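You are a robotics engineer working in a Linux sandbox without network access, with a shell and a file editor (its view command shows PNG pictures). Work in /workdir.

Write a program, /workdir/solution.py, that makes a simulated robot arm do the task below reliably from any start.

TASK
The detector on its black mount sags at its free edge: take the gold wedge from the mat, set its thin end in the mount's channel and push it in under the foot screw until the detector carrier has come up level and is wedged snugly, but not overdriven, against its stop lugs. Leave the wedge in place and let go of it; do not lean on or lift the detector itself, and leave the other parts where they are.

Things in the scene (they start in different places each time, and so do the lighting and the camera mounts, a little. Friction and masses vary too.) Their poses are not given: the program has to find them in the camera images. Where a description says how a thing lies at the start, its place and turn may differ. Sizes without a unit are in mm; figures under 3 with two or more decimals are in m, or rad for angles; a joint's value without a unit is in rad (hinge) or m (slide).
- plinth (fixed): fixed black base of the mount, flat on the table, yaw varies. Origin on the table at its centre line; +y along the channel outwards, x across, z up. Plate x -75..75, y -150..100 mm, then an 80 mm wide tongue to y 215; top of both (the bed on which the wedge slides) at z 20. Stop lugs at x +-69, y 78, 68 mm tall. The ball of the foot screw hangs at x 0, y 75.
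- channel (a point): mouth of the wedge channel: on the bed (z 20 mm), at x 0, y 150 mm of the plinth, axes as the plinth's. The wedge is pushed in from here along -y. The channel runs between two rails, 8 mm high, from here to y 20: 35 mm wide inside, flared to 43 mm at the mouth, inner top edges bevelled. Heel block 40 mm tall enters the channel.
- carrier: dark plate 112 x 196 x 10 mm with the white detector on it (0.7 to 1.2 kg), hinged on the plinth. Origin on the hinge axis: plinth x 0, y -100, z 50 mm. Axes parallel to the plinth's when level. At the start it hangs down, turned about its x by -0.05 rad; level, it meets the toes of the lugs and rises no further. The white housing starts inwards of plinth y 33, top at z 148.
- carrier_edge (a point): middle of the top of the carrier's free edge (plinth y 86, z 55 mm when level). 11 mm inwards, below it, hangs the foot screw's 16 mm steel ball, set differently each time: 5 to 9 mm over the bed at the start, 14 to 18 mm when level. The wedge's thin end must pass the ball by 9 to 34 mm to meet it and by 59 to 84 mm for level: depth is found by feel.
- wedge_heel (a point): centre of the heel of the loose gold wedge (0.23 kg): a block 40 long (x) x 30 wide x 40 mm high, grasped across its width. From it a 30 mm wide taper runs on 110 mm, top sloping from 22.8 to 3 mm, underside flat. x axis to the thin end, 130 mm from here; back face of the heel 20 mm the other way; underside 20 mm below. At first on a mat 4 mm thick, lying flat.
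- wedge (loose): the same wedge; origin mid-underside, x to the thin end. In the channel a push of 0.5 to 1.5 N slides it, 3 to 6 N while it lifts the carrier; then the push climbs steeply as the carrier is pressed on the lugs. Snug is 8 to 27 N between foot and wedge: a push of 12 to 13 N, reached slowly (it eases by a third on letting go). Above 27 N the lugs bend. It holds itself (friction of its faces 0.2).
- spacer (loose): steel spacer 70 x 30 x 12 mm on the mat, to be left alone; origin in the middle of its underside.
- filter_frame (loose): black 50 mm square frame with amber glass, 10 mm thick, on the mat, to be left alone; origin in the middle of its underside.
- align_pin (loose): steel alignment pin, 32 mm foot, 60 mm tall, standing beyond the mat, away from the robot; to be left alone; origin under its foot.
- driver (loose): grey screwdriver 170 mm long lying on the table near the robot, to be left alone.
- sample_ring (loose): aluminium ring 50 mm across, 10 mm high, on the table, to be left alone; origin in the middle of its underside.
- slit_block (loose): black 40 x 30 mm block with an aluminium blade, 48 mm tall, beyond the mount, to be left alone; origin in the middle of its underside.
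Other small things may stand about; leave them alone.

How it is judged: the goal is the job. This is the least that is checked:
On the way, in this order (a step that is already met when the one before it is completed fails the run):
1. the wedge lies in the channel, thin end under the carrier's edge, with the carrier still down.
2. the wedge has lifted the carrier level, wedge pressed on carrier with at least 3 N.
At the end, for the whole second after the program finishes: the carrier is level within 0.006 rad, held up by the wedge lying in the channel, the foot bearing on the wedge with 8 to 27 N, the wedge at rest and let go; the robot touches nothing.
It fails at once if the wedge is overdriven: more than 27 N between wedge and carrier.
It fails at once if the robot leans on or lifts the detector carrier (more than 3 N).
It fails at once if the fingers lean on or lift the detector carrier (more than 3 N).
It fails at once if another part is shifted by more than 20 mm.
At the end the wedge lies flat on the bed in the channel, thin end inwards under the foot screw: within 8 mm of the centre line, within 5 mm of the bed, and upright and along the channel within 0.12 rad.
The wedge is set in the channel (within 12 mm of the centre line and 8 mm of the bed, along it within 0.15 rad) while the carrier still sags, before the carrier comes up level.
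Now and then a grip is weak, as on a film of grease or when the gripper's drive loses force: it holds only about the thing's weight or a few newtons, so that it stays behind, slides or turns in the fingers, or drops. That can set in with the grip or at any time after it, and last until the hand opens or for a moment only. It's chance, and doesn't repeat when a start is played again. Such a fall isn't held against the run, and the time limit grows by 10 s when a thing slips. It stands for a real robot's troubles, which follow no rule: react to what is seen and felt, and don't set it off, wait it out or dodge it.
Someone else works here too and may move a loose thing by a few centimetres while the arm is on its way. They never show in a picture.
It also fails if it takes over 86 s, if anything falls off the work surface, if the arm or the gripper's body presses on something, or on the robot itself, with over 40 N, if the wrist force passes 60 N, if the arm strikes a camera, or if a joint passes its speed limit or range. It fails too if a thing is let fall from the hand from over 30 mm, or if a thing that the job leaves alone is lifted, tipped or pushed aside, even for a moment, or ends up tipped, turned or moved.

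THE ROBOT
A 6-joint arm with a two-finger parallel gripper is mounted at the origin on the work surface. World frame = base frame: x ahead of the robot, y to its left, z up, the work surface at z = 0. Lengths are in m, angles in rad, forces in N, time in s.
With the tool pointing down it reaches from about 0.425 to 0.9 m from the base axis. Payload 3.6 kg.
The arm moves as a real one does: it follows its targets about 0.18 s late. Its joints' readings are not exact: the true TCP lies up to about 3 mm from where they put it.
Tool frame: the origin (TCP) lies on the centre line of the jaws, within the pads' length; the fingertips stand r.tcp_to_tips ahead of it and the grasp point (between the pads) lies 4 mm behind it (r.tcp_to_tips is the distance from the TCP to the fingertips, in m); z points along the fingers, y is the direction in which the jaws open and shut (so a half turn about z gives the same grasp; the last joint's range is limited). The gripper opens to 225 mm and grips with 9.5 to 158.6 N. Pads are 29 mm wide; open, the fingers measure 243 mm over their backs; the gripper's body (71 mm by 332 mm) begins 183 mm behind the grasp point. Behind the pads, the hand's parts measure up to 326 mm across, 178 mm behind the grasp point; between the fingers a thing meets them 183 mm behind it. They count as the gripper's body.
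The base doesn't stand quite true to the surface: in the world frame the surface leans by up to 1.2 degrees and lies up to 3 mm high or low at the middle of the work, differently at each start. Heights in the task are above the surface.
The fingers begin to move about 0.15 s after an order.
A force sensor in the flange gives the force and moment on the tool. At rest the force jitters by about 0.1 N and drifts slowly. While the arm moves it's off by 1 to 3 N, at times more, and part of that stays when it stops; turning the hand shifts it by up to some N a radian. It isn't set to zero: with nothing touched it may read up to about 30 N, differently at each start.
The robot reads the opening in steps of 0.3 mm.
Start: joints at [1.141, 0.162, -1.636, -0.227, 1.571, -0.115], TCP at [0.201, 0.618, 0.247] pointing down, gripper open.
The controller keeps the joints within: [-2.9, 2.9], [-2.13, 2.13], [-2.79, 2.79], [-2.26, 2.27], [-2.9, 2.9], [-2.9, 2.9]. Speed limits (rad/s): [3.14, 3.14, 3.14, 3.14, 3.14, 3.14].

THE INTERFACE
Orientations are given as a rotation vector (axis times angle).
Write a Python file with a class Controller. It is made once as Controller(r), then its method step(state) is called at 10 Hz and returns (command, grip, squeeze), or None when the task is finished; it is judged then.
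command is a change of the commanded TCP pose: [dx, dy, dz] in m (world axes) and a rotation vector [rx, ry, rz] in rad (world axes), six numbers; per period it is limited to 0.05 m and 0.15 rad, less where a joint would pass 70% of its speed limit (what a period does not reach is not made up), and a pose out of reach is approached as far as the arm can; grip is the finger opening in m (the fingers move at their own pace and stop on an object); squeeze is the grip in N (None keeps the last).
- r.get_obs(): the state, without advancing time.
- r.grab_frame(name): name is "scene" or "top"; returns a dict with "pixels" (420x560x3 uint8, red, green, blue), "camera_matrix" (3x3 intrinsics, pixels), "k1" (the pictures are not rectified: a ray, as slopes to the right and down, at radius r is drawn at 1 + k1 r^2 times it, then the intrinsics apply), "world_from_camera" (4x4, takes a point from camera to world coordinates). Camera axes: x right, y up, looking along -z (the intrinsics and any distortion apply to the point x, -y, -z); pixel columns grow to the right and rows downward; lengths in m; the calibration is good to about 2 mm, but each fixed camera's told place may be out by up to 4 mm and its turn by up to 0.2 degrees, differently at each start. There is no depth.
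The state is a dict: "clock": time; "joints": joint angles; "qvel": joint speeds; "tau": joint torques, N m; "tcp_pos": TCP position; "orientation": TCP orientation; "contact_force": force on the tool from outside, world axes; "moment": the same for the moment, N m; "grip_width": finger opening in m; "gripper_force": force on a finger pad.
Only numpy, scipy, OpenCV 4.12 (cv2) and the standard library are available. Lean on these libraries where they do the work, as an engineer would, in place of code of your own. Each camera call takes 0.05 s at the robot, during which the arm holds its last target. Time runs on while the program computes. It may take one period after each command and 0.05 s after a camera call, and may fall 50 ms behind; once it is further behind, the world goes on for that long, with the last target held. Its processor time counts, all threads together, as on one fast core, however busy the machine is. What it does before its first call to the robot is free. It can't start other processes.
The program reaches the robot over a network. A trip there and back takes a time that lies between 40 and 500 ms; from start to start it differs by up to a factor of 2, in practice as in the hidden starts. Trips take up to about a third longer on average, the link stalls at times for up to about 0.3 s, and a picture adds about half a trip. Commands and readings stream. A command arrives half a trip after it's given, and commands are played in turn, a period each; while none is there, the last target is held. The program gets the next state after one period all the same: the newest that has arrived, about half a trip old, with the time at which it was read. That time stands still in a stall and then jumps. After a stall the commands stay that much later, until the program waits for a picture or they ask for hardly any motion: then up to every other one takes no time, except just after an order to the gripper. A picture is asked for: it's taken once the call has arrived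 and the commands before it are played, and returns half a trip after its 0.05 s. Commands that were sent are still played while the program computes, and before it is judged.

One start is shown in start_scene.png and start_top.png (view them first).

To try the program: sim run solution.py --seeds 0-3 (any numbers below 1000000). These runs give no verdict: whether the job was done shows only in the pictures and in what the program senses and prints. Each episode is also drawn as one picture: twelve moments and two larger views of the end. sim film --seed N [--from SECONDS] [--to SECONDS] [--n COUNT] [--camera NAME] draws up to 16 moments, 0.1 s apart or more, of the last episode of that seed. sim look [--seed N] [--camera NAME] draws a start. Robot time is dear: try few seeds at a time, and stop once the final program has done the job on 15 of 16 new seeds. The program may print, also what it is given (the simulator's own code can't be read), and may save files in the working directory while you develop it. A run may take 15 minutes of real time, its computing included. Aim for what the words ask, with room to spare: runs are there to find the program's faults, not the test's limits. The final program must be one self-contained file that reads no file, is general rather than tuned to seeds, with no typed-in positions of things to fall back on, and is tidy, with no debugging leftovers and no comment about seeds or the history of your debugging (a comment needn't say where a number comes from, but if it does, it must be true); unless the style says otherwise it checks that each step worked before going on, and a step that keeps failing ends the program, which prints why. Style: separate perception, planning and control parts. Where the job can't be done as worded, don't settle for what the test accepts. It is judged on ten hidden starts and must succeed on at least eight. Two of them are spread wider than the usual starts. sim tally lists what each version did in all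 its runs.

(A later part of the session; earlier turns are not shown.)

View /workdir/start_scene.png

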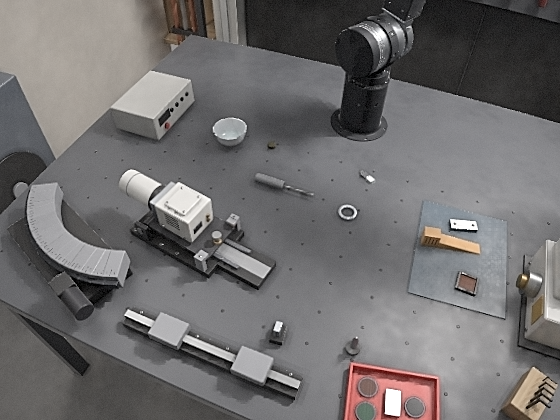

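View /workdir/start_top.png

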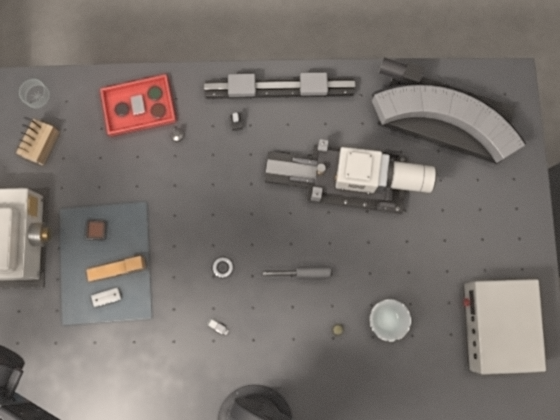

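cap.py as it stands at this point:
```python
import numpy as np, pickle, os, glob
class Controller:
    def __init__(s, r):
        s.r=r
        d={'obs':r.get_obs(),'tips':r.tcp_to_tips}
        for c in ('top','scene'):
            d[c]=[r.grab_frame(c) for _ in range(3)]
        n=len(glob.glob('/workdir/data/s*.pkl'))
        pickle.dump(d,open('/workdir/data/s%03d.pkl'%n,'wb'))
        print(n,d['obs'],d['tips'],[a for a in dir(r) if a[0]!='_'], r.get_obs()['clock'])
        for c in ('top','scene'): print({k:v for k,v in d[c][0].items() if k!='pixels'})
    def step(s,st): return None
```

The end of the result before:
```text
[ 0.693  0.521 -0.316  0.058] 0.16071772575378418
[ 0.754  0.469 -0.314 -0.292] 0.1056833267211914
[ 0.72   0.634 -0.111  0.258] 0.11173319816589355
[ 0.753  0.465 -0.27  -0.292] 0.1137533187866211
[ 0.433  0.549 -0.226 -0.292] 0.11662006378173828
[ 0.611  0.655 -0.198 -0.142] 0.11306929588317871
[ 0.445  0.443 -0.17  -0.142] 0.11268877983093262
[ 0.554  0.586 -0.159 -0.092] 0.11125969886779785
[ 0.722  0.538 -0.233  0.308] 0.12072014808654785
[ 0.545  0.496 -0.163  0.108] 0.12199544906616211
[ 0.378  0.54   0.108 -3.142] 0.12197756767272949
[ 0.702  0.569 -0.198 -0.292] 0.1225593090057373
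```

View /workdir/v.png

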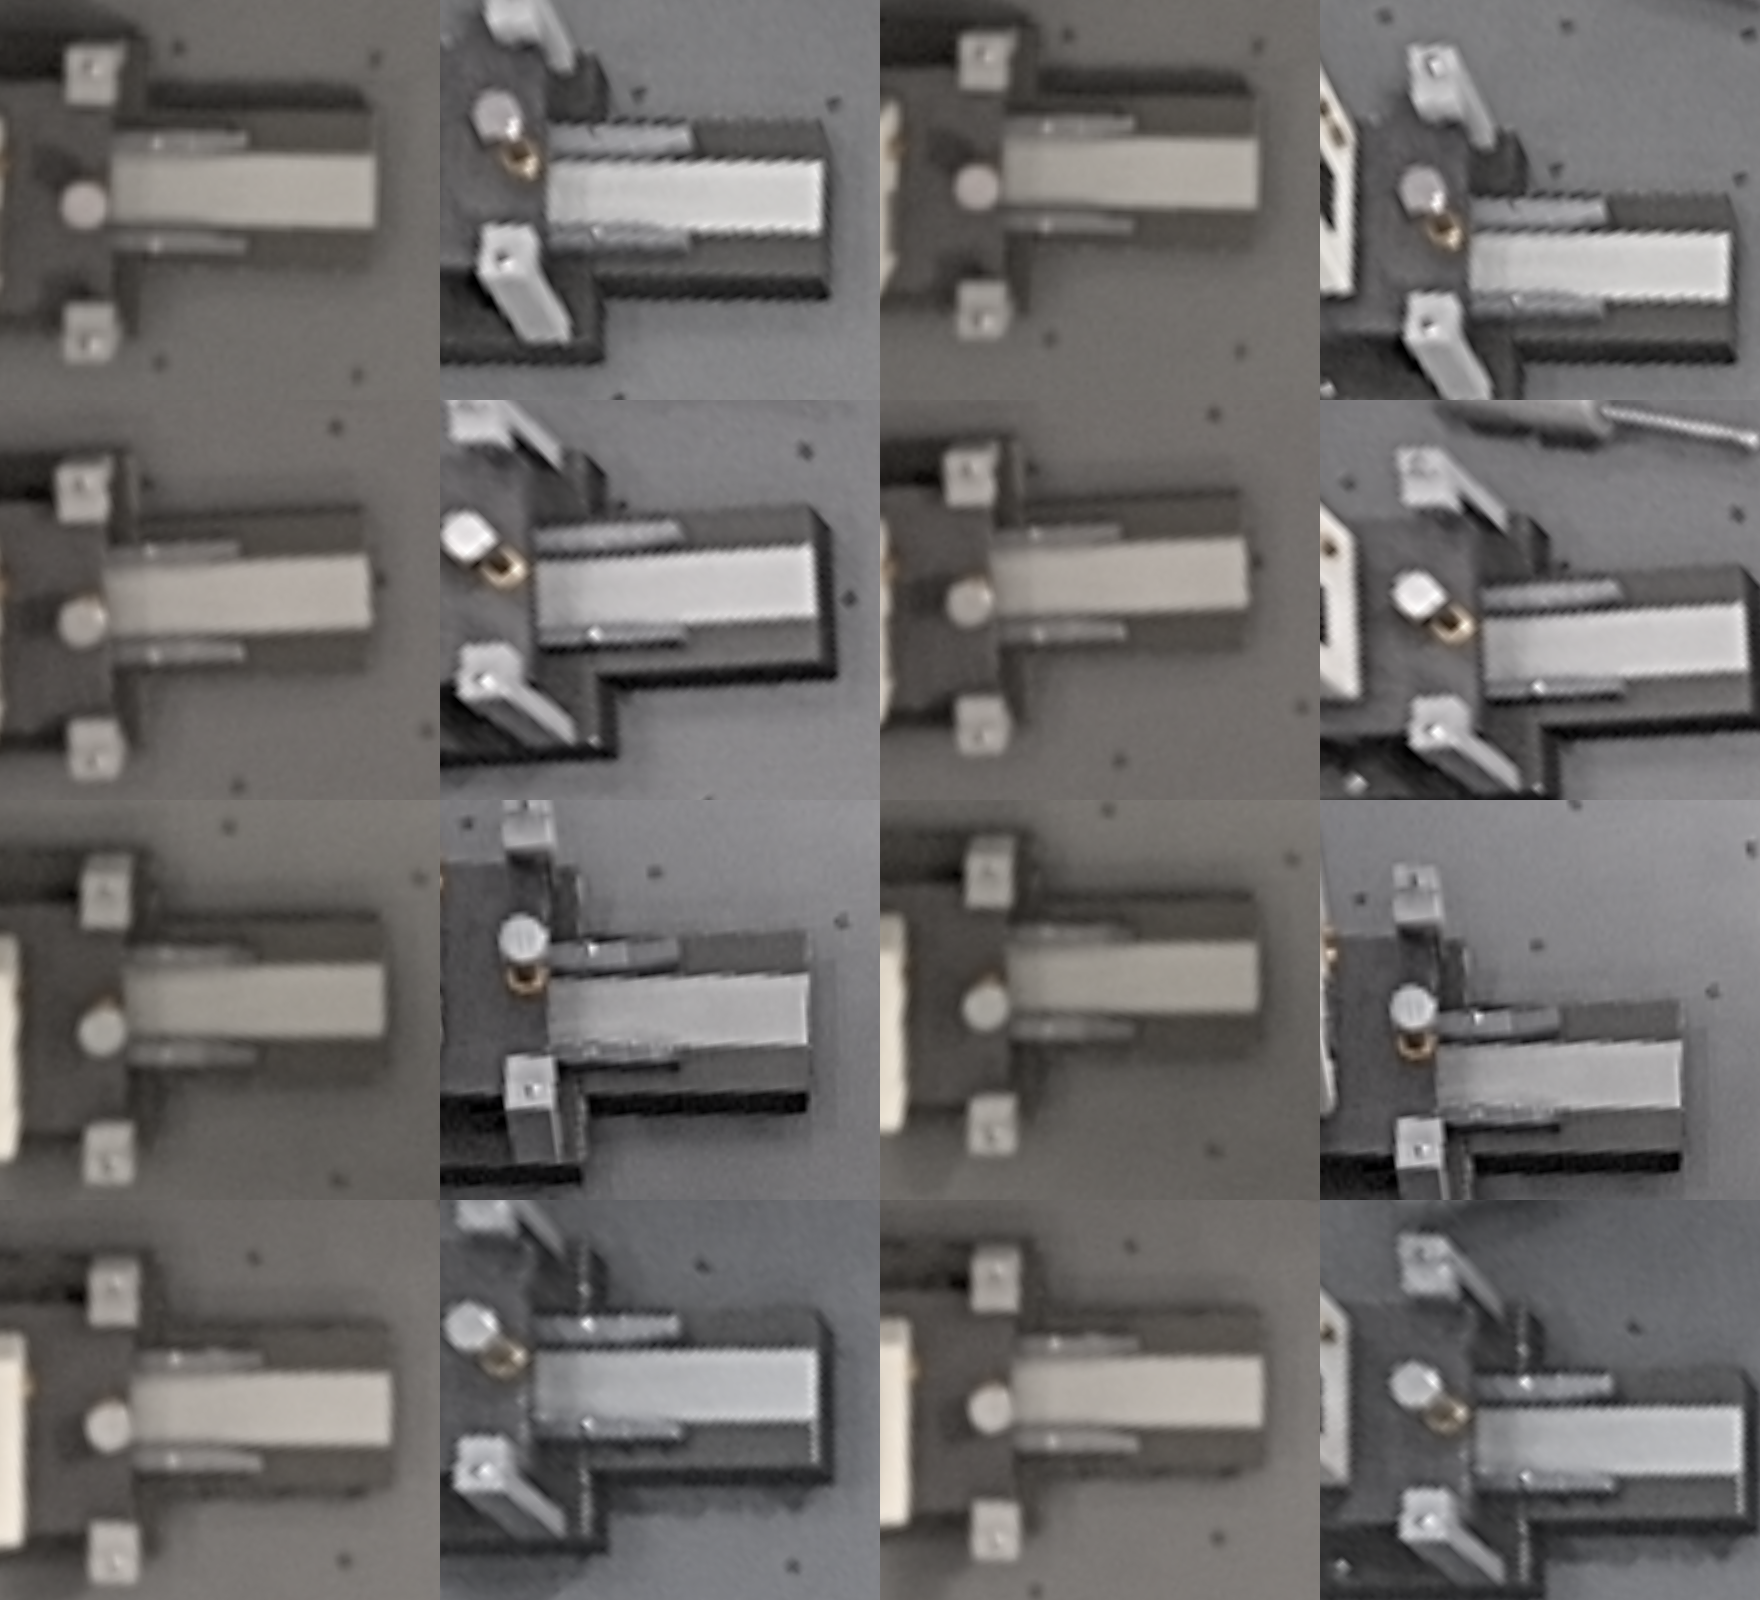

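```bash
cd /workdir; cat > per.py <<'E'
"""Level the detector: set the gold wedge in the mount's channel and push it snug.

Perception   aligns the two cameras with each other and with the table, and fits
             models of the mount and of the wedge to edges in their pictures.
Planning     turns those poses into poses of the hand.
Control      streams smooth and force-guarded motions to the arm.
Job          runs the steps in order, checks each and recovers from slips.

Poses are 4x4 matrices. Unless named "world" they are in the table frame: z = 0 on
the work surface, x and y close to the world's. Lengths are in m.
"""
import cv2
import numpy as np
from scipy.optimize import least_squares
from scipy.spatial import cKDTree
from scipy.spatial.transform import Rotation

cv2.setNumThreads(1)

# Mount, in the plinth's frame.
BED_Z = 0.020
TONGUE_END_Y = 0.215
MOUTH_Y = 0.150
BALL_Y = 0.075
STRIP_HALF = 0.018                     # the bright strip along the bed
LUG_TOP_Z = 0.068
LUG_X = (0.052, 0.078)                 # top face of a lug, with its toe
LUG_Y = (0.067, 0.089)

# Wedge, in a frame on its underside below the heel's centre, x towards the thin end.
WEDGE_HALF = 0.015
HEEL_HALF = 0.020
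HEEL_HEIGHT = 0.040
TIP_X = 0.130
HEEL_PROFILE = [(-HEEL_HALF, 0), (HEEL_HALF, 0), (HEEL_HALF, HEEL_HEIGHT), (-HEEL_HALF, HEEL_HEIGHT)]
TAPER_PROFILE = [(HEEL_HALF, 0), (TIP_X, 0), (TIP_X, 0.003), (HEEL_HALF, 0.0228)]
MAT_Z = 0.004


class Failure(Exception):
    """The job cannot go on."""


def pose(xyz=(0, 0, 0), rotvec=(0, 0, 0)):
    T = np.eye(4)
    T[:3, :3] = cv2.Rodrigues(np.asarray(rotvec, float))[0]
    T[:3, 3] = xyz
    return T


def flat_pose(x, y, z, yaw):
    return pose((x, y, z), (0, 0, yaw))


def apply(T, points):
    return np.asarray(points) @ T[:3, :3].T + T[:3, 3]


def yaw_of(T):
    return np.arctan2(T[1, 0], T[0, 0])


def rotvec_of(R):
    return Rotation.from_matrix(R).as_rotvec()


def wrap(angle):
    return (angle + np.pi) % (2 * np.pi) - np.pi


inv = np.linalg.inv


# ------------------------------------------------------------------ perception

class View:
    """One picture with its camera."""

    def __init__(self, frame, camera_pose):
        self.pose = camera_pose
        self.focal = np.diag(frame["camera_matrix"])[:2]
        self.centre = frame["camera_matrix"][:2, 2]
        self.k1 = frame["k1"]
        rgb = frame["pixels"].astype(np.float32)
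        self.grey = rgb.mean(axis=2)
        self.warmth = rgb[..., 0] - rgb[..., 2]
        hue, saturation, value = cv2.split(cv2.cvtColor(rgb / 255, cv2.COLOR_RGB2HSV))
        self.gold = ((hue > 22) & (hue < 62) & (saturation > 0.24) & (value > 0.35)).astype(np.uint8)

    def project(self, points):
        q = (points - self.pose[:3, 3]) @ self.pose[:3, :3]
        slopes = q[..., :2] * (1, -1) / -q[..., 2:]
        slopes = slopes * (1 + self.k1 * (slopes ** 2).sum(-1, keepdims=True))
        return slopes * self.focal + self.centre

    def on_plane(self, pixels, z=0.0):
        """Where the rays through these pixels reach height z."""
        drawn = slopes = (pixels - self.centre) / self.focal
        for _ in range(6):
            slopes = drawn / (1 + self.k1 * (slopes ** 2).sum(-1, keepdims=True))
        rays = np.column_stack([slopes * (1, -1), -np.ones(len(slopes))]) @ self.pose[:3, :3].T
        return self.pose[:3, 3] + rays * (z - self.pose[2, 3]) / rays[:, 2:]


def sample(image, pixels):
    return cv2.remap(image, pixels.astype(np.float32), None, cv2.INTER_LINEAR,
                     borderMode=cv2.BORDER_REPLICATE)


def edge_points(segments, spacing):
    """Points along 3D segments, and the direction of the segment at each."""
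    points, tangents = [], []
    for a, b in np.asarray(segments, float):
        length = np.linalg.norm(b - a)
        n = max(1, round(length / spacing))
        points.append(a + np.outer((np.arange(n) + 0.5) / n, b - a))
        tangents.append(np.tile((b - a) / length, (n, 1)))
    return np.vstack(points), np.vstack(tangents)


def project_edges(view, T, points, tangents):
    """Pixels of edge points, and the normals to the right of the edges' direction."""
    pixels = view.project(apply(T, points))
    along = view.project(apply(T, points + 1e-3 * tangents)) - pixels
    along /= np.linalg.norm(along, axis=1, keepdims=True) + 1e-12
    return pixels, np.column_stack([-along[:, 1], along[:, 0]])


class EdgeMatches:
    """Model points paired with the steepest fall of an image along their normals."""

    def __init__(self, view, image, points, pixels, normals, reach, min_fall):
        step = 0.25
        offsets = np.arange(-reach - 1, reach + 1 + step / 2, step)
        profiles = sample(cv2.GaussianBlur(image, (0, 0), 0.7),
                          pixels[:, None] + offsets[:, None] * normals[:, None])
        fall = profiles[:, :-8] - profiles[:, 8:]
        offsets = offsets[4:-4]
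        peak = fall.argmax(axis=1)
        found = (fall.max(axis=1) > min_fall) & (peak > 0) & (peak < len(offsets) - 1)
        weights = np.maximum(fall - 0.75 * fall.max(axis=1, keepdims=True), 0)
        weights *= np.abs(offsets - offsets[peak, None]) <= 1.25
        shift = (weights @ offsets)[found] / weights.sum(axis=1)[found]
        self.view, self.points, self.normals = view, points[found], normals[found]
        self.pixels = pixels[found] + shift[:, None] * self.normals

    def errors(self, T):
        return ((self.view.project(apply(T, self.points)) - self.pixels) * self.normals).sum(axis=1)


def soften(errors, scale):
    """Residuals whose sum of squares is a Cauchy loss, so that outliers count little."""
    return np.sign(errors) * np.sqrt(np.log1p((errors / scale) ** 2))


class MountModel:
    """The bright strip and the lugs' tops against the black of the mount."""

    def __init__(self):
        w, end, z = STRIP_HALF, TONGUE_END_Y, BED_Z
        segments = [[(w, MOUTH_Y + 0.004, z), (w, end - 0.003, z)],
                    [(w - 0.003, end, z), (0.003 - w, end, z)],
                    [(-w, end - 0.003, z), (-w, MOUTH_Y + 0.004, z)]]
        self.n_strip = len(edge_points(segments, 0.003)[0])
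        for x0, x1 in (LUG_X, (-LUG_X[1], -LUG_X[0])):
            (y0, y1), z, m = LUG_Y, LUG_TOP_Z, 0.004
            segments += [[(x0 + m, y0, z), (x1 - m, y0, z)], [(x1, y0 + m, z), (x1, y1 - m, z)],
                         [(x1 - m, y1, z), (x0 + m, y1, z)], [(x0, y1 - m, z), (x0, y0 + m, z)]]
        self.points, self.tangents = edge_points(segments, 0.003)

    def match(self, view, T, reach):
        outward = np.cross(self.tangents, (0, 0, 1))
        sight = apply(inv(T), view.pose[:3, 3]) - self.points
        # A lug's edge is lost against its own bright side where the camera sees that side.
        clear = (outward * sight).sum(axis=1) < 0.05 * sight[:, 2]
        clear[:self.n_strip] = True
        points = self.points[clear]
        pixels, normals = project_edges(view, T, points, self.tangents[clear])
        return EdgeMatches(view, view.grey, points, pixels, normals, reach, 8)

    @staticmethod
    def search(views):
        """Rough pose: where the mount's pattern of light and dark shows in every view."""
        cell, margin = 0.004, 80
        axis = np.arange(-1.25, 1.25, cell)
        gx, gy = np.meshgrid(axis[axis > -0.1], axis, indexing="ij")
        logs = [np.log(cv2.GaussianBlur(v.grey, (0, 0), 1) + 10) for v in views]
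        layers = {}
        for z in (BED_Z, 0.05, LUG_TOP_Z, 0.11, 0.14):
            grid = np.dstack([gx, gy, np.full_like(gx, z)])
            layers[z] = np.array([sample(image, v.project(grid)) for v, image in zip(views, logs)])
        rows, cols = np.subtract(gx.shape, 2 * margin)
        best_score, best = -np.inf, None
        for yaw in np.arange(-np.pi, np.pi, 0.04):
            c, s = np.cos(yaw), np.sin(yaw)

            def at(x, y, z):
                i, j = margin + round((c * x - s * y) / cell), margin + round((s * x + c * y) / cell)
                return layers[z][:, i:i + rows, j:j + cols]

            dark = (at(0.03, 0.185, BED_Z) + at(-0.03, 0.185, BED_Z)) / 2
            housing = at(0, -0.01, 0.14)
            contrasts = [at(0.3 * x, y, BED_Z) - at(x, y, BED_Z) for x in (-0.028, 0.028) for y in (0.165, 0.205)]
            contrasts += [at(x, 0.078, LUG_TOP_Z) - at(0.5 * x, 0.07, 0.05) for x in (-0.065, 0.065)]
            contrasts += [housing - dark - 0.5, at(0, -0.13, 0.11) - dark - 0.5,
                          housing - at(0, 0.185, BED_Z) + 0.4]
            score = np.min(contrasts, axis=(0, 1)) + np.mean(contrasts, axis=(0, 1))
            i, j = np.unravel_index(score.argmax(), score.shape)
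            if score[i, j] > best_score:
                best_score, best = score[i, j], (gx[i + margin, 0], gy[0, j + margin], yaw)
        print('coarse',best_score,best)
        return best


class WedgeModel:
    """The wedge's outline against everything that is not gold."""

    def __init__(self):
        self.pieces = [np.array([(x, y, z) for x, z in profile for y in (-WEDGE_HALF, WEDGE_HALF)])
                       for profile in (HEEL_PROFILE, TAPER_PROFILE)]
        outline = [HEEL_PROFILE[0], *TAPER_PROFILE[1:], *HEEL_PROFILE[2:]]
        segments = []
        for (x, z), (x1, z1) in zip(outline, outline[1:] + outline[:1]):
            segments.append([(x, -WEDGE_HALF, z), (x, WEDGE_HALF, z)])
            segments += [[(x, y, z), (x1, y, z1)] for y in (-WEDGE_HALF, WEDGE_HALF)]
        self.points, self.tangents = edge_points(segments, 0.004)

    def hulls(self, view, T):
        return [cv2.convexHull(view.project(apply(T, piece)).astype(np.float32)) for piece in self.pieces]

    def match(self, view, T, reach):
        hulls = self.hulls(view, T)

        def covered(pixels):
            return np.array([any(cv2.pointPolygonTest(h, p, False) > 0 for h in hulls) for p in pixels.tolist()])

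        pixels, normals = project_edges(view, T, self.points, self.tangents)
        right, left = covered(pixels + 0.2 * normals), covered(pixels - 0.2 * normals)
        normals[right] *= -1
        rim = right != left
        return EdgeMatches(view, view.warmth, self.points[rim], pixels[rim], normals[rim], reach, 18)

    def agreement(self, view, T):
        """Share of the outline filled with gold, less the gold that spills around it."""
        mask = np.zeros_like(view.gold)
        for hull in self.hulls(view, T):
            cv2.fillConvexPoly(mask, np.round(hull * 16).astype(np.int32), 1, shift=4)
        core = cv2.erode(mask, np.ones((3, 3), np.uint8))
        ring = cv2.dilate(mask, np.ones((11, 11), np.uint8)) - cv2.dilate(mask, np.ones((3, 3), np.uint8))
        return (np.count_nonzero(core & view.gold) - np.count_nonzero(ring & view.gold)) / max(np.count_nonzero(core), 1)

    def fit(self, views, guess, spread, reaches=(6, 3, 2)):
        """Refine a pose; spread is how far it may be out in x, y, z and about them (table axes)."""
        spread = np.asarray(spread, float)

        def moved(p):
            T = pose(rotvec=p[3:] * spread[3:]) @ guess
            T[:3, 3] = guess[:3, 3] + p[:3] * spread[:3]
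            return T

        p = np.zeros(6)
        for reach in reaches:
            matches = [self.match(view, moved(p), reach) for view in views]

            def residuals(p):
                T = moved(p)
                return np.concatenate([p] + [soften(m.errors(T), reach / 4) for m in matches])

            p = least_squares(residuals, p, method="lm", max_nfev=50, ftol=1e-3).x
        return moved(p)

    def guesses(self, views, attitudes):
        """Poses for every gold patch of about the wedge's length."""
        for view in views:
            count, labels, stats, _ = cv2.connectedComponentsWithStats(view.gold)
            for label in np.flatnonzero(stats[1:, cv2.CC_STAT_AREA] > 200) + 1:
                patch = view.on_plane(np.argwhere(labels == label)[:, ::-1], 0.018)[:, :2]
                centre = patch.mean(axis=0)
                axes = np.linalg.eigh(np.cov(patch.T))[1]
                spans = (patch - centre) @ axes
                width, length = np.ptp(spans, axis=0)
                if not (0.1 < length < 0.2 and width < 0.5 * length):
                    continue
                centre = centre + axes[:, 1] * (spans[:, 1].max() + spans[:, 1].min()) / 2
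                for direction in (axes[:, 1], -axes[:, 1]):
                    on_table = flat_pose(*centre, MAT_Z, np.arctan2(direction[1], direction[0]))
                    for attitude in attitudes:
                        yield on_table @ pose(((HEEL_HALF - TIP_X) / 2, 0, 0)) @ attitude


def table_holes(view):
    """Centres of the small dark spots on even ground: the table's mounting holes."""
    grey = cv2.GaussianBlur(view.grey, (0, 0), 0.9)
    ground = cv2.medianBlur(view.grey.astype(np.uint8), 9).astype(np.float32)
    depth = 1 - grey / (ground + 1)
    kernel = np.ones((11, 11), np.uint8)
    even = cv2.morphologyEx(ground, cv2.MORPH_GRADIENT, kernel) < 0.15 * ground
    spots = []
    for row, col in np.argwhere((depth == cv2.dilate(depth, kernel)) & (depth > 0.07) & even):
        patch = depth[max(row - 2, 0):row + 3, max(col - 2, 0):col + 3]
        if patch.shape == (5, 5):
            m = cv2.moments(np.maximum(patch - 0.3 * depth[row, col], 0))
            spots.append((col - 2 + m["m10"] / m["m00"], row - 2 + m["m01"] / m["m00"]))
    return np.array(spots).reshape(-1, 2)


class Perception:
    CAMERAS = ("scene", "top")

    def __init__(self, robot):
        self.robot = robot
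        self.wedge_model = WedgeModel()
        self.cameras = {}              # corrected camera poses
        self.mount = None
        self.world_from_table = None

    def look(self, names=CAMERAS):
        return [View(self.robot.grab_frame(name), self.cameras[name]) for name in names]

    def survey(self):
        """Fit the table's plane, both cameras' errors and the mount's pose together."""
        frames = [self.robot.grab_frame(name) for name in self.CAMERAS]
        told = [np.asarray(frame["world_from_camera"]) for frame in frames]
        views = [View(frame, T) for frame, T in zip(frames, told)]
        model = MountModel()
        rough = np.array(model.search(views))
        holes = [table_holes(view) for view in views]
        camera_spread = np.array([0.0025] * 3 + [0.0015] * 3)

        def adopt(p):
            table = pose((*rough[:2], 0.006 * p[0]), (*0.012 * p[1:3], 0)) @ pose((*-rough[:2], 0))
            for view, T, error in zip(views, told, p[6:].reshape(2, 6) * camera_spread):
                view.pose = inv(table) @ T @ pose(error[:3], error[3:])
            x, y, yaw = rough + p[3:6] * (0.03, 0.03, 0.2)
            return table, flat_pose(x, y, 0, yaw)

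        p = np.zeros(18)
        for reach, gate in ((5, 0.025), (4, 0.010), (2.5, 0.005), (2, 0.004)):
            mount = adopt(p)[1]
            matches = [model.match(view, mount, reach) for view in views]
            spots = [view.on_plane(h) for view, h in zip(views, holes)]
            distance, partner = cKDTree(spots[1]).query(spots[0])
            paired = holes[0][distance < gate], holes[1][partner[distance < gate]]

            def residuals(p):
                mount = adopt(p)[1]
                gaps = (views[0].on_plane(paired[0]) - views[1].on_plane(paired[1]))[:, :2].ravel()
                return np.concatenate([p, soften(gaps, gate / 5)] + [soften(m.errors(mount), reach / 4) for m in matches])

            p = least_squares(residuals, p, method="lm", max_nfev=200, ftol=1e-4).x
        self.world_from_table, self.mount = adopt(p)
        self.cameras = {name: view.pose for name, view in zip(self.CAMERAS, views)}
        self.dbg=(p,matches,paired,views)
        return views
E
cat > t1.py <<'E'
from per import *
import pickle,glob,time,sys
class R:
    def __init__(s,d,k=0): s.d=d;s.k=k
    def grab_frame(s,n): return s.d[n][s.k]
def draw(v,img,T,pts,c,sc=5,hw=(45,70)):
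    ctr=v.project(apply(T,c)).astype(int);o=ctr-hw[::-1]
    im=cv2.warpAffine(img[:,:,::-1],np.array([[sc,0,-o[0]*sc],[0,sc,-o[1]*sc]],float),(2*hw[1]*sc,2*hw[0]*sc),flags=cv2.INTER_CUBIC)
    for q in (v.project(apply(T,pts))-o)*sc: cv2.circle(im,tuple(int(round(a)) for a in q),1,(0,0,255),-1)
    return im
if __name__=='__main__':
  np.set_printoptions(precision=2,suppress=True,linewidth=200)
  rows=[];E=[]
  for fn in sorted(glob.glob('data/s*.pkl')):
    d=pickle.load(open(fn,'rb'));P=Perception(R(d));t=time.time();vs=P.survey();t1=time.time()-t
    p,ms,pa,_=P.dbg
    g=(vs[0].on_plane(pa[0])-vs[1].on_plane(pa[1]))
    print(fn,'t %.2f'%t1,len(pa[0]),'gap',np.median(abs(g),0)[:2]*1e3,P.mount[:2,3]*1e3,'yaw %.3f'%yaw_of(P.mount),[(len(m.points),round(np.median(abs(m.errors(P.mount))),2)) for m in ms],p)
    W=P.wedge_model;t=time.time();res=[]
    for gs in W.guesses(vs,[np.eye(4)]):
        T=W.fit(vs,gs,[.02,.02,.005,.01,.01,.2]);res.append(([W.agreement(v,T) for v in vs],T))
    res.sort(key=lambda r:-sum(r[0]));T=res[0][1]
    print('   wedge %.2f'%(time.time()-t),np.array([r[0] for r in res]).ravel(),T[:3,3]*1e3,np.degrees(T[2,:2]))
    rows.append(np.hstack([draw(v,d[n][0]['pixels'],P.mount,m.points,(0,.14,.03),4,(38,55)) for v,n,m in zip(vs,P.CAMERAS,ms)]+[draw(v,d[n][0]['pixels'],T,W.match(v,T,2).points,(.05,0,.01),4,(38,55)) for v,n in zip(vs,P.CAMERAS)]))
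    for k,m in enumerate(ms):
        for pt,e in zip(m.points,m.errors(P.mount)): E.append((k,*pt,e))
  cv2.imwrite('v.png',np.vstack(rows[:6]));cv2.imwrite('v2.png',np.vstack(rows[6:12]))
  E=np.array(E)
  for k in (0,1):
    for nm,ax,val in [('strip',1,STRIP_HALF),('strip',1,-STRIP_HALF),('end',2,TONGUE_END_Y)]+[('lugx',1,s*x) for x in LUG_X for s in(1,-1)]+[('lugy',2,y) for y in LUG_Y]:
        e=E[(E[:,0]==k)&(abs(E[:,ax]-val)<1e-6),4]
        if len(e):print(k,nm,val,len(e),'%.2f %.2f'%(np.median(e),e.std()))
E
OMP_NUM_THREADS=1 python3 t1.py
```

View /workdir/v.png

```text
coarse 0.97592926 (np.float64(0.5180000000000016), np.float64(-0.31399999999999917), np.float64(0.058407346410209726))
data/s000.pkl t 0.50 54 gap [0.32 0.32] [ 514.56 -312.63] yaw 0.053 [(70, np.float64(0.07)), (70, np.float64(0.11))] [-0.73  0.39 -1.73 -0.11  0.05 -0.03 -0.57 -0.22  0.69  0.93 -0.33 -0.32 -0.29 -0.77  0.03  0.25  0.36  0.68]
   wedge 0.07 [0.98 0.98 0.98 0.98 0.66 0.94 0.66 0.94] [368.98 241.05   4.81] [-0.05  0.02]
coarse 0.82826686 (np.float64(0.4700000000000015), np.float64(-0.30999999999999917), np.float64(-0.26159265358979056))
data/s001.pkl t 0.53 55 gap [0.37 0.4 ] [ 469.52 -313.96] yaw -0.244 [(70, np.float64(0.14)), (70, np.float64(0.08))] [-0.74  1.43 -0.44 -0.02 -0.13  0.09 -0.27 -0.08  1.62  0.78  1.14 -0.5   0.17 -1.25 -0.68 -0.76  0.88 -0.43]
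   wedge 0.07 [0.94 1.   0.94 1.   0.65 0.93 0.65 0.93] [565.2  328.23   5.53] [-0.28  0.73]
coarse 1.0394052 (np.float64(0.6300000000000017), np.float64(-0.11399999999999899), np.float64(0.21840734641020987))
data/s002.pkl t 0.53 51 gap [0.4  0.34] [ 635.73 -107.73] yaw 0.268 [(70, np.float64(0.2)), (82, np.float64(0.08))] [-1.43  0.15  1.33  0.19  0.21  0.25  1.13 -0.51  0.81  0.39 -0.11 -0.1   1.41 -0.31  0.36  0.38 -0.49 -0.42]
   wedge 0.07 [0.62 0.99 0.62 0.99 0.55 0.9  0.54 0.9 ] [390.67 307.85   5.47] [-0.18 -0.2 ]
coarse 0.9171426 (np.float64(0.4580000000000015), np.float64(-0.2579999999999991), np.float64(-0.34159265358979063))
data/s003.pkl t 0.51 49 gap [0.33 0.22] [ 466.06 -261.57] yaw -0.294 [(70, np.float64(0.16)), (82, np.float64(0.15))] [ 0.15  1.18  0.16  0.27 -0.12  0.24 -0.03 -1.41  0.44 -0.48  0.72 -0.26  0.55 -1.17  0.71 -0.84  0.19 -0.35]
   wedge 0.07 [0.52 1.   0.5  0.98 0.27 0.87 0.42 0.36] [610.92 143.74   5.78] [0.25 0.24]
coarse 0.530287 (np.float64(0.5380000000000016), np.float64(-0.2259999999999991), np.float64(-0.34159265358979063))
data/s004.pkl t 0.51 49 gap [0.45 0.35] [ 546.61 -228.2 ] yaw -0.256 [(70, np.float64(0.35)), (82, np.float64(0.09))] [-0.47 -0.08  0.85  0.29 -0.07  0.43 -0.19 -1.26 -0.66 -0.43 -0.6  -1.53 -0.02 -0.28  1.6   0.07  0.85  1.5 ]
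   wedge 0.07 [0.73 1.   0.73 1.   0.43 0.89 0.43 0.89] [506.87 398.03   5.25] [0.43 0.2 ]
coarse 0.8818337 (np.float64(0.6500000000000017), np.float64(-0.19399999999999906), np.float64(-0.1815926535897905))
data/s005.pkl t 0.67 40 gap [0.28 0.32] [ 660.9  -197.98] yaw -0.131 [(70, np.float64(0.22)), (82, np.float64(0.12))] [-1.3   1.51  0.11  0.36 -0.13  0.25 -0.05 -0.74 -0.03 -0.43 -0.96 -1.23  0.21 -0.35  1.11 -0.15 -0.07  1.59]
   wedge 0.07 [0.86 1.   0.86 1.   0.55 0.94 0.55 0.94] [386.23 264.64   5.47] [0.04 0.77]
coarse 0.54782534 (np.float64(0.4340000000000015), np.float64(-0.16599999999999904), np.float64(-0.1815926535897905))
data/s006.pkl t 0.57 58 gap [0.45 0.4 ] [ 444.05 -171.05] yaw -0.074 [(70, np.float64(0.2)), (82, np.float64(0.14))] [-0.49  0.23  0.96  0.33 -0.17  0.54  0.38 -0.82 -0.03  0.49  0.69 -0.52  0.57 -0.32  0.8   0.37  0.81 -0.4 ]
   wedge 0.07 [0.79 0.99 0.78 0.99 0.5  0.87 0.5  0.87] [436.26 412.34   6.21] [-0.05  0.05]
coarse 0.75154305 (np.float64(0.5860000000000016), np.float64(-0.16199999999999903), np.float64(-0.10159265358979042))
data/s007.pkl t 0.51 61 gap [0.24 0.28] [ 580.1  -159.96] yaw -0.166 [(70, np.float64(0.15)), (82, np.float64(0.11))] [-0.91  1.31 -0.69 -0.2   0.07 -0.32 -0.05 -0.94  0.23 -0.37  1.49  0.3   0.23 -0.65  0.95 -0.7   0.35 -1.3 ]
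   wedge 0.07 [1.   0.98 1.   0.98 0.66 0.93 0.65 0.92] [383.47 299.35   4.25] [ 0.35 -0.32]
coarse 0.9214935 (np.float64(0.5220000000000016), np.float64(-0.2419999999999991), np.float64(0.21840734641020987))
data/s008.pkl t 0.52 51 gap [0.44 0.37] [ 527.7 -237.1] yaw 0.257 [(70, np.float64(0.11)), (70, np.float64(0.07))] [-0.2  -0.25  0.98  0.19  0.16  0.19 -0.5  -0.81  1.02  0.15  0.35 -0.47  0.15 -1.38  0.1  -0.57  0.55  0.21]
   wedge 0.10 [0.92 1.   0.92 1.   0.62 0.93 0.62 0.93 0.27 0.37 0.12 0.31] [433.14 271.37   5.6 ] [-0.42 -0.81]
coarse 0.80223393 (np.float64(0.49400000000000155), np.float64(-0.16999999999999904), np.float64(0.1384073464102098))
data/s009.pkl t 0.52 53 gap [0.41 0.31] [ 497.46 -165.57] yaw 0.172 [(70, np.float64(0.18)), (81, np.float64(0.14))] [-0.95 -0.1   0.42  0.12  0.15  0.17 -0.3  -0.05  0.4  -0.01 -0.2   0.47 -0.15 -0.38  0.2  -0.02 -0.45  0.  ]
   wedge 0.07 [0.83 1.   0.83 1.   0.53 0.95 0.52 0.96] [398.5  167.27   5.05] [ 0.02 -0.05]
coarse 0.41475907 (np.float64(0.5740000000000016), np.float64(-0.2579999999999991), np.float64(0.1384073464102098))
data/s010.pkl t 0.55 49 gap [0.45 0.39] [ 584.76 -244.8 ] yaw 0.217 [(39, np.float64(0.56)), (34, np.float64(0.78))] [-0.2  -0.48 -0.43  0.36  0.44  0.39  0.49  0.13  0.1   0.5   0.04 -0.21  0.46  0.19 -0.11  0.31  0.19 -0.18]
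   wedge 0.07 [0.55 1.   0.55 0.99 0.31 0.92 0.31 0.91] [433.6  276.74   5.51] [ 0.92 -0.25]
coarse 0.9388184 (np.float64(0.5660000000000016), np.float64(-0.19399999999999906), np.float64(-0.26159265358979056))
data/s011.pkl t 0.53 53 gap [0.46 0.36] [ 574.39 -195.91] yaw -0.215 [(70, np.float64(0.18)), (82, np.float64(0.07))] [-0.97  0.58  0.89  0.28 -0.06  0.23 -0.6  -0.48  0.01 -0.02 -0.57 -1.01 -0.39 -0.5   0.78  0.04  0.44  1.38]
   wedge 0.07 [0.7  1.   0.7  0.99 0.4  0.94 0.41 0.94] [394.85 200.89   5.22] [0.42 0.59]
0 strip 0.018 219 0.19 0.25
0 strip -0.018 218 0.14 0.21
0 end 0.215 113 -0.02 0.16
0 lugx 0.052 60 -0.32 0.27
0 lugx -0.078 60 0.78 0.34
0 lugy 0.067 139 0.06 0.30
1 strip 0.018 222 0.00 0.21
1 strip -0.018 224 0.07 0.25
1 end 0.215 112 -0.01 0.15
1 lugx -0.052 54 -1.26 0.17
1 lugx 0.078 55 0.81 0.27
1 lugy 0.067 136 -0.27 0.21
1 lugy 0.089 96 -0.24 0.12
```

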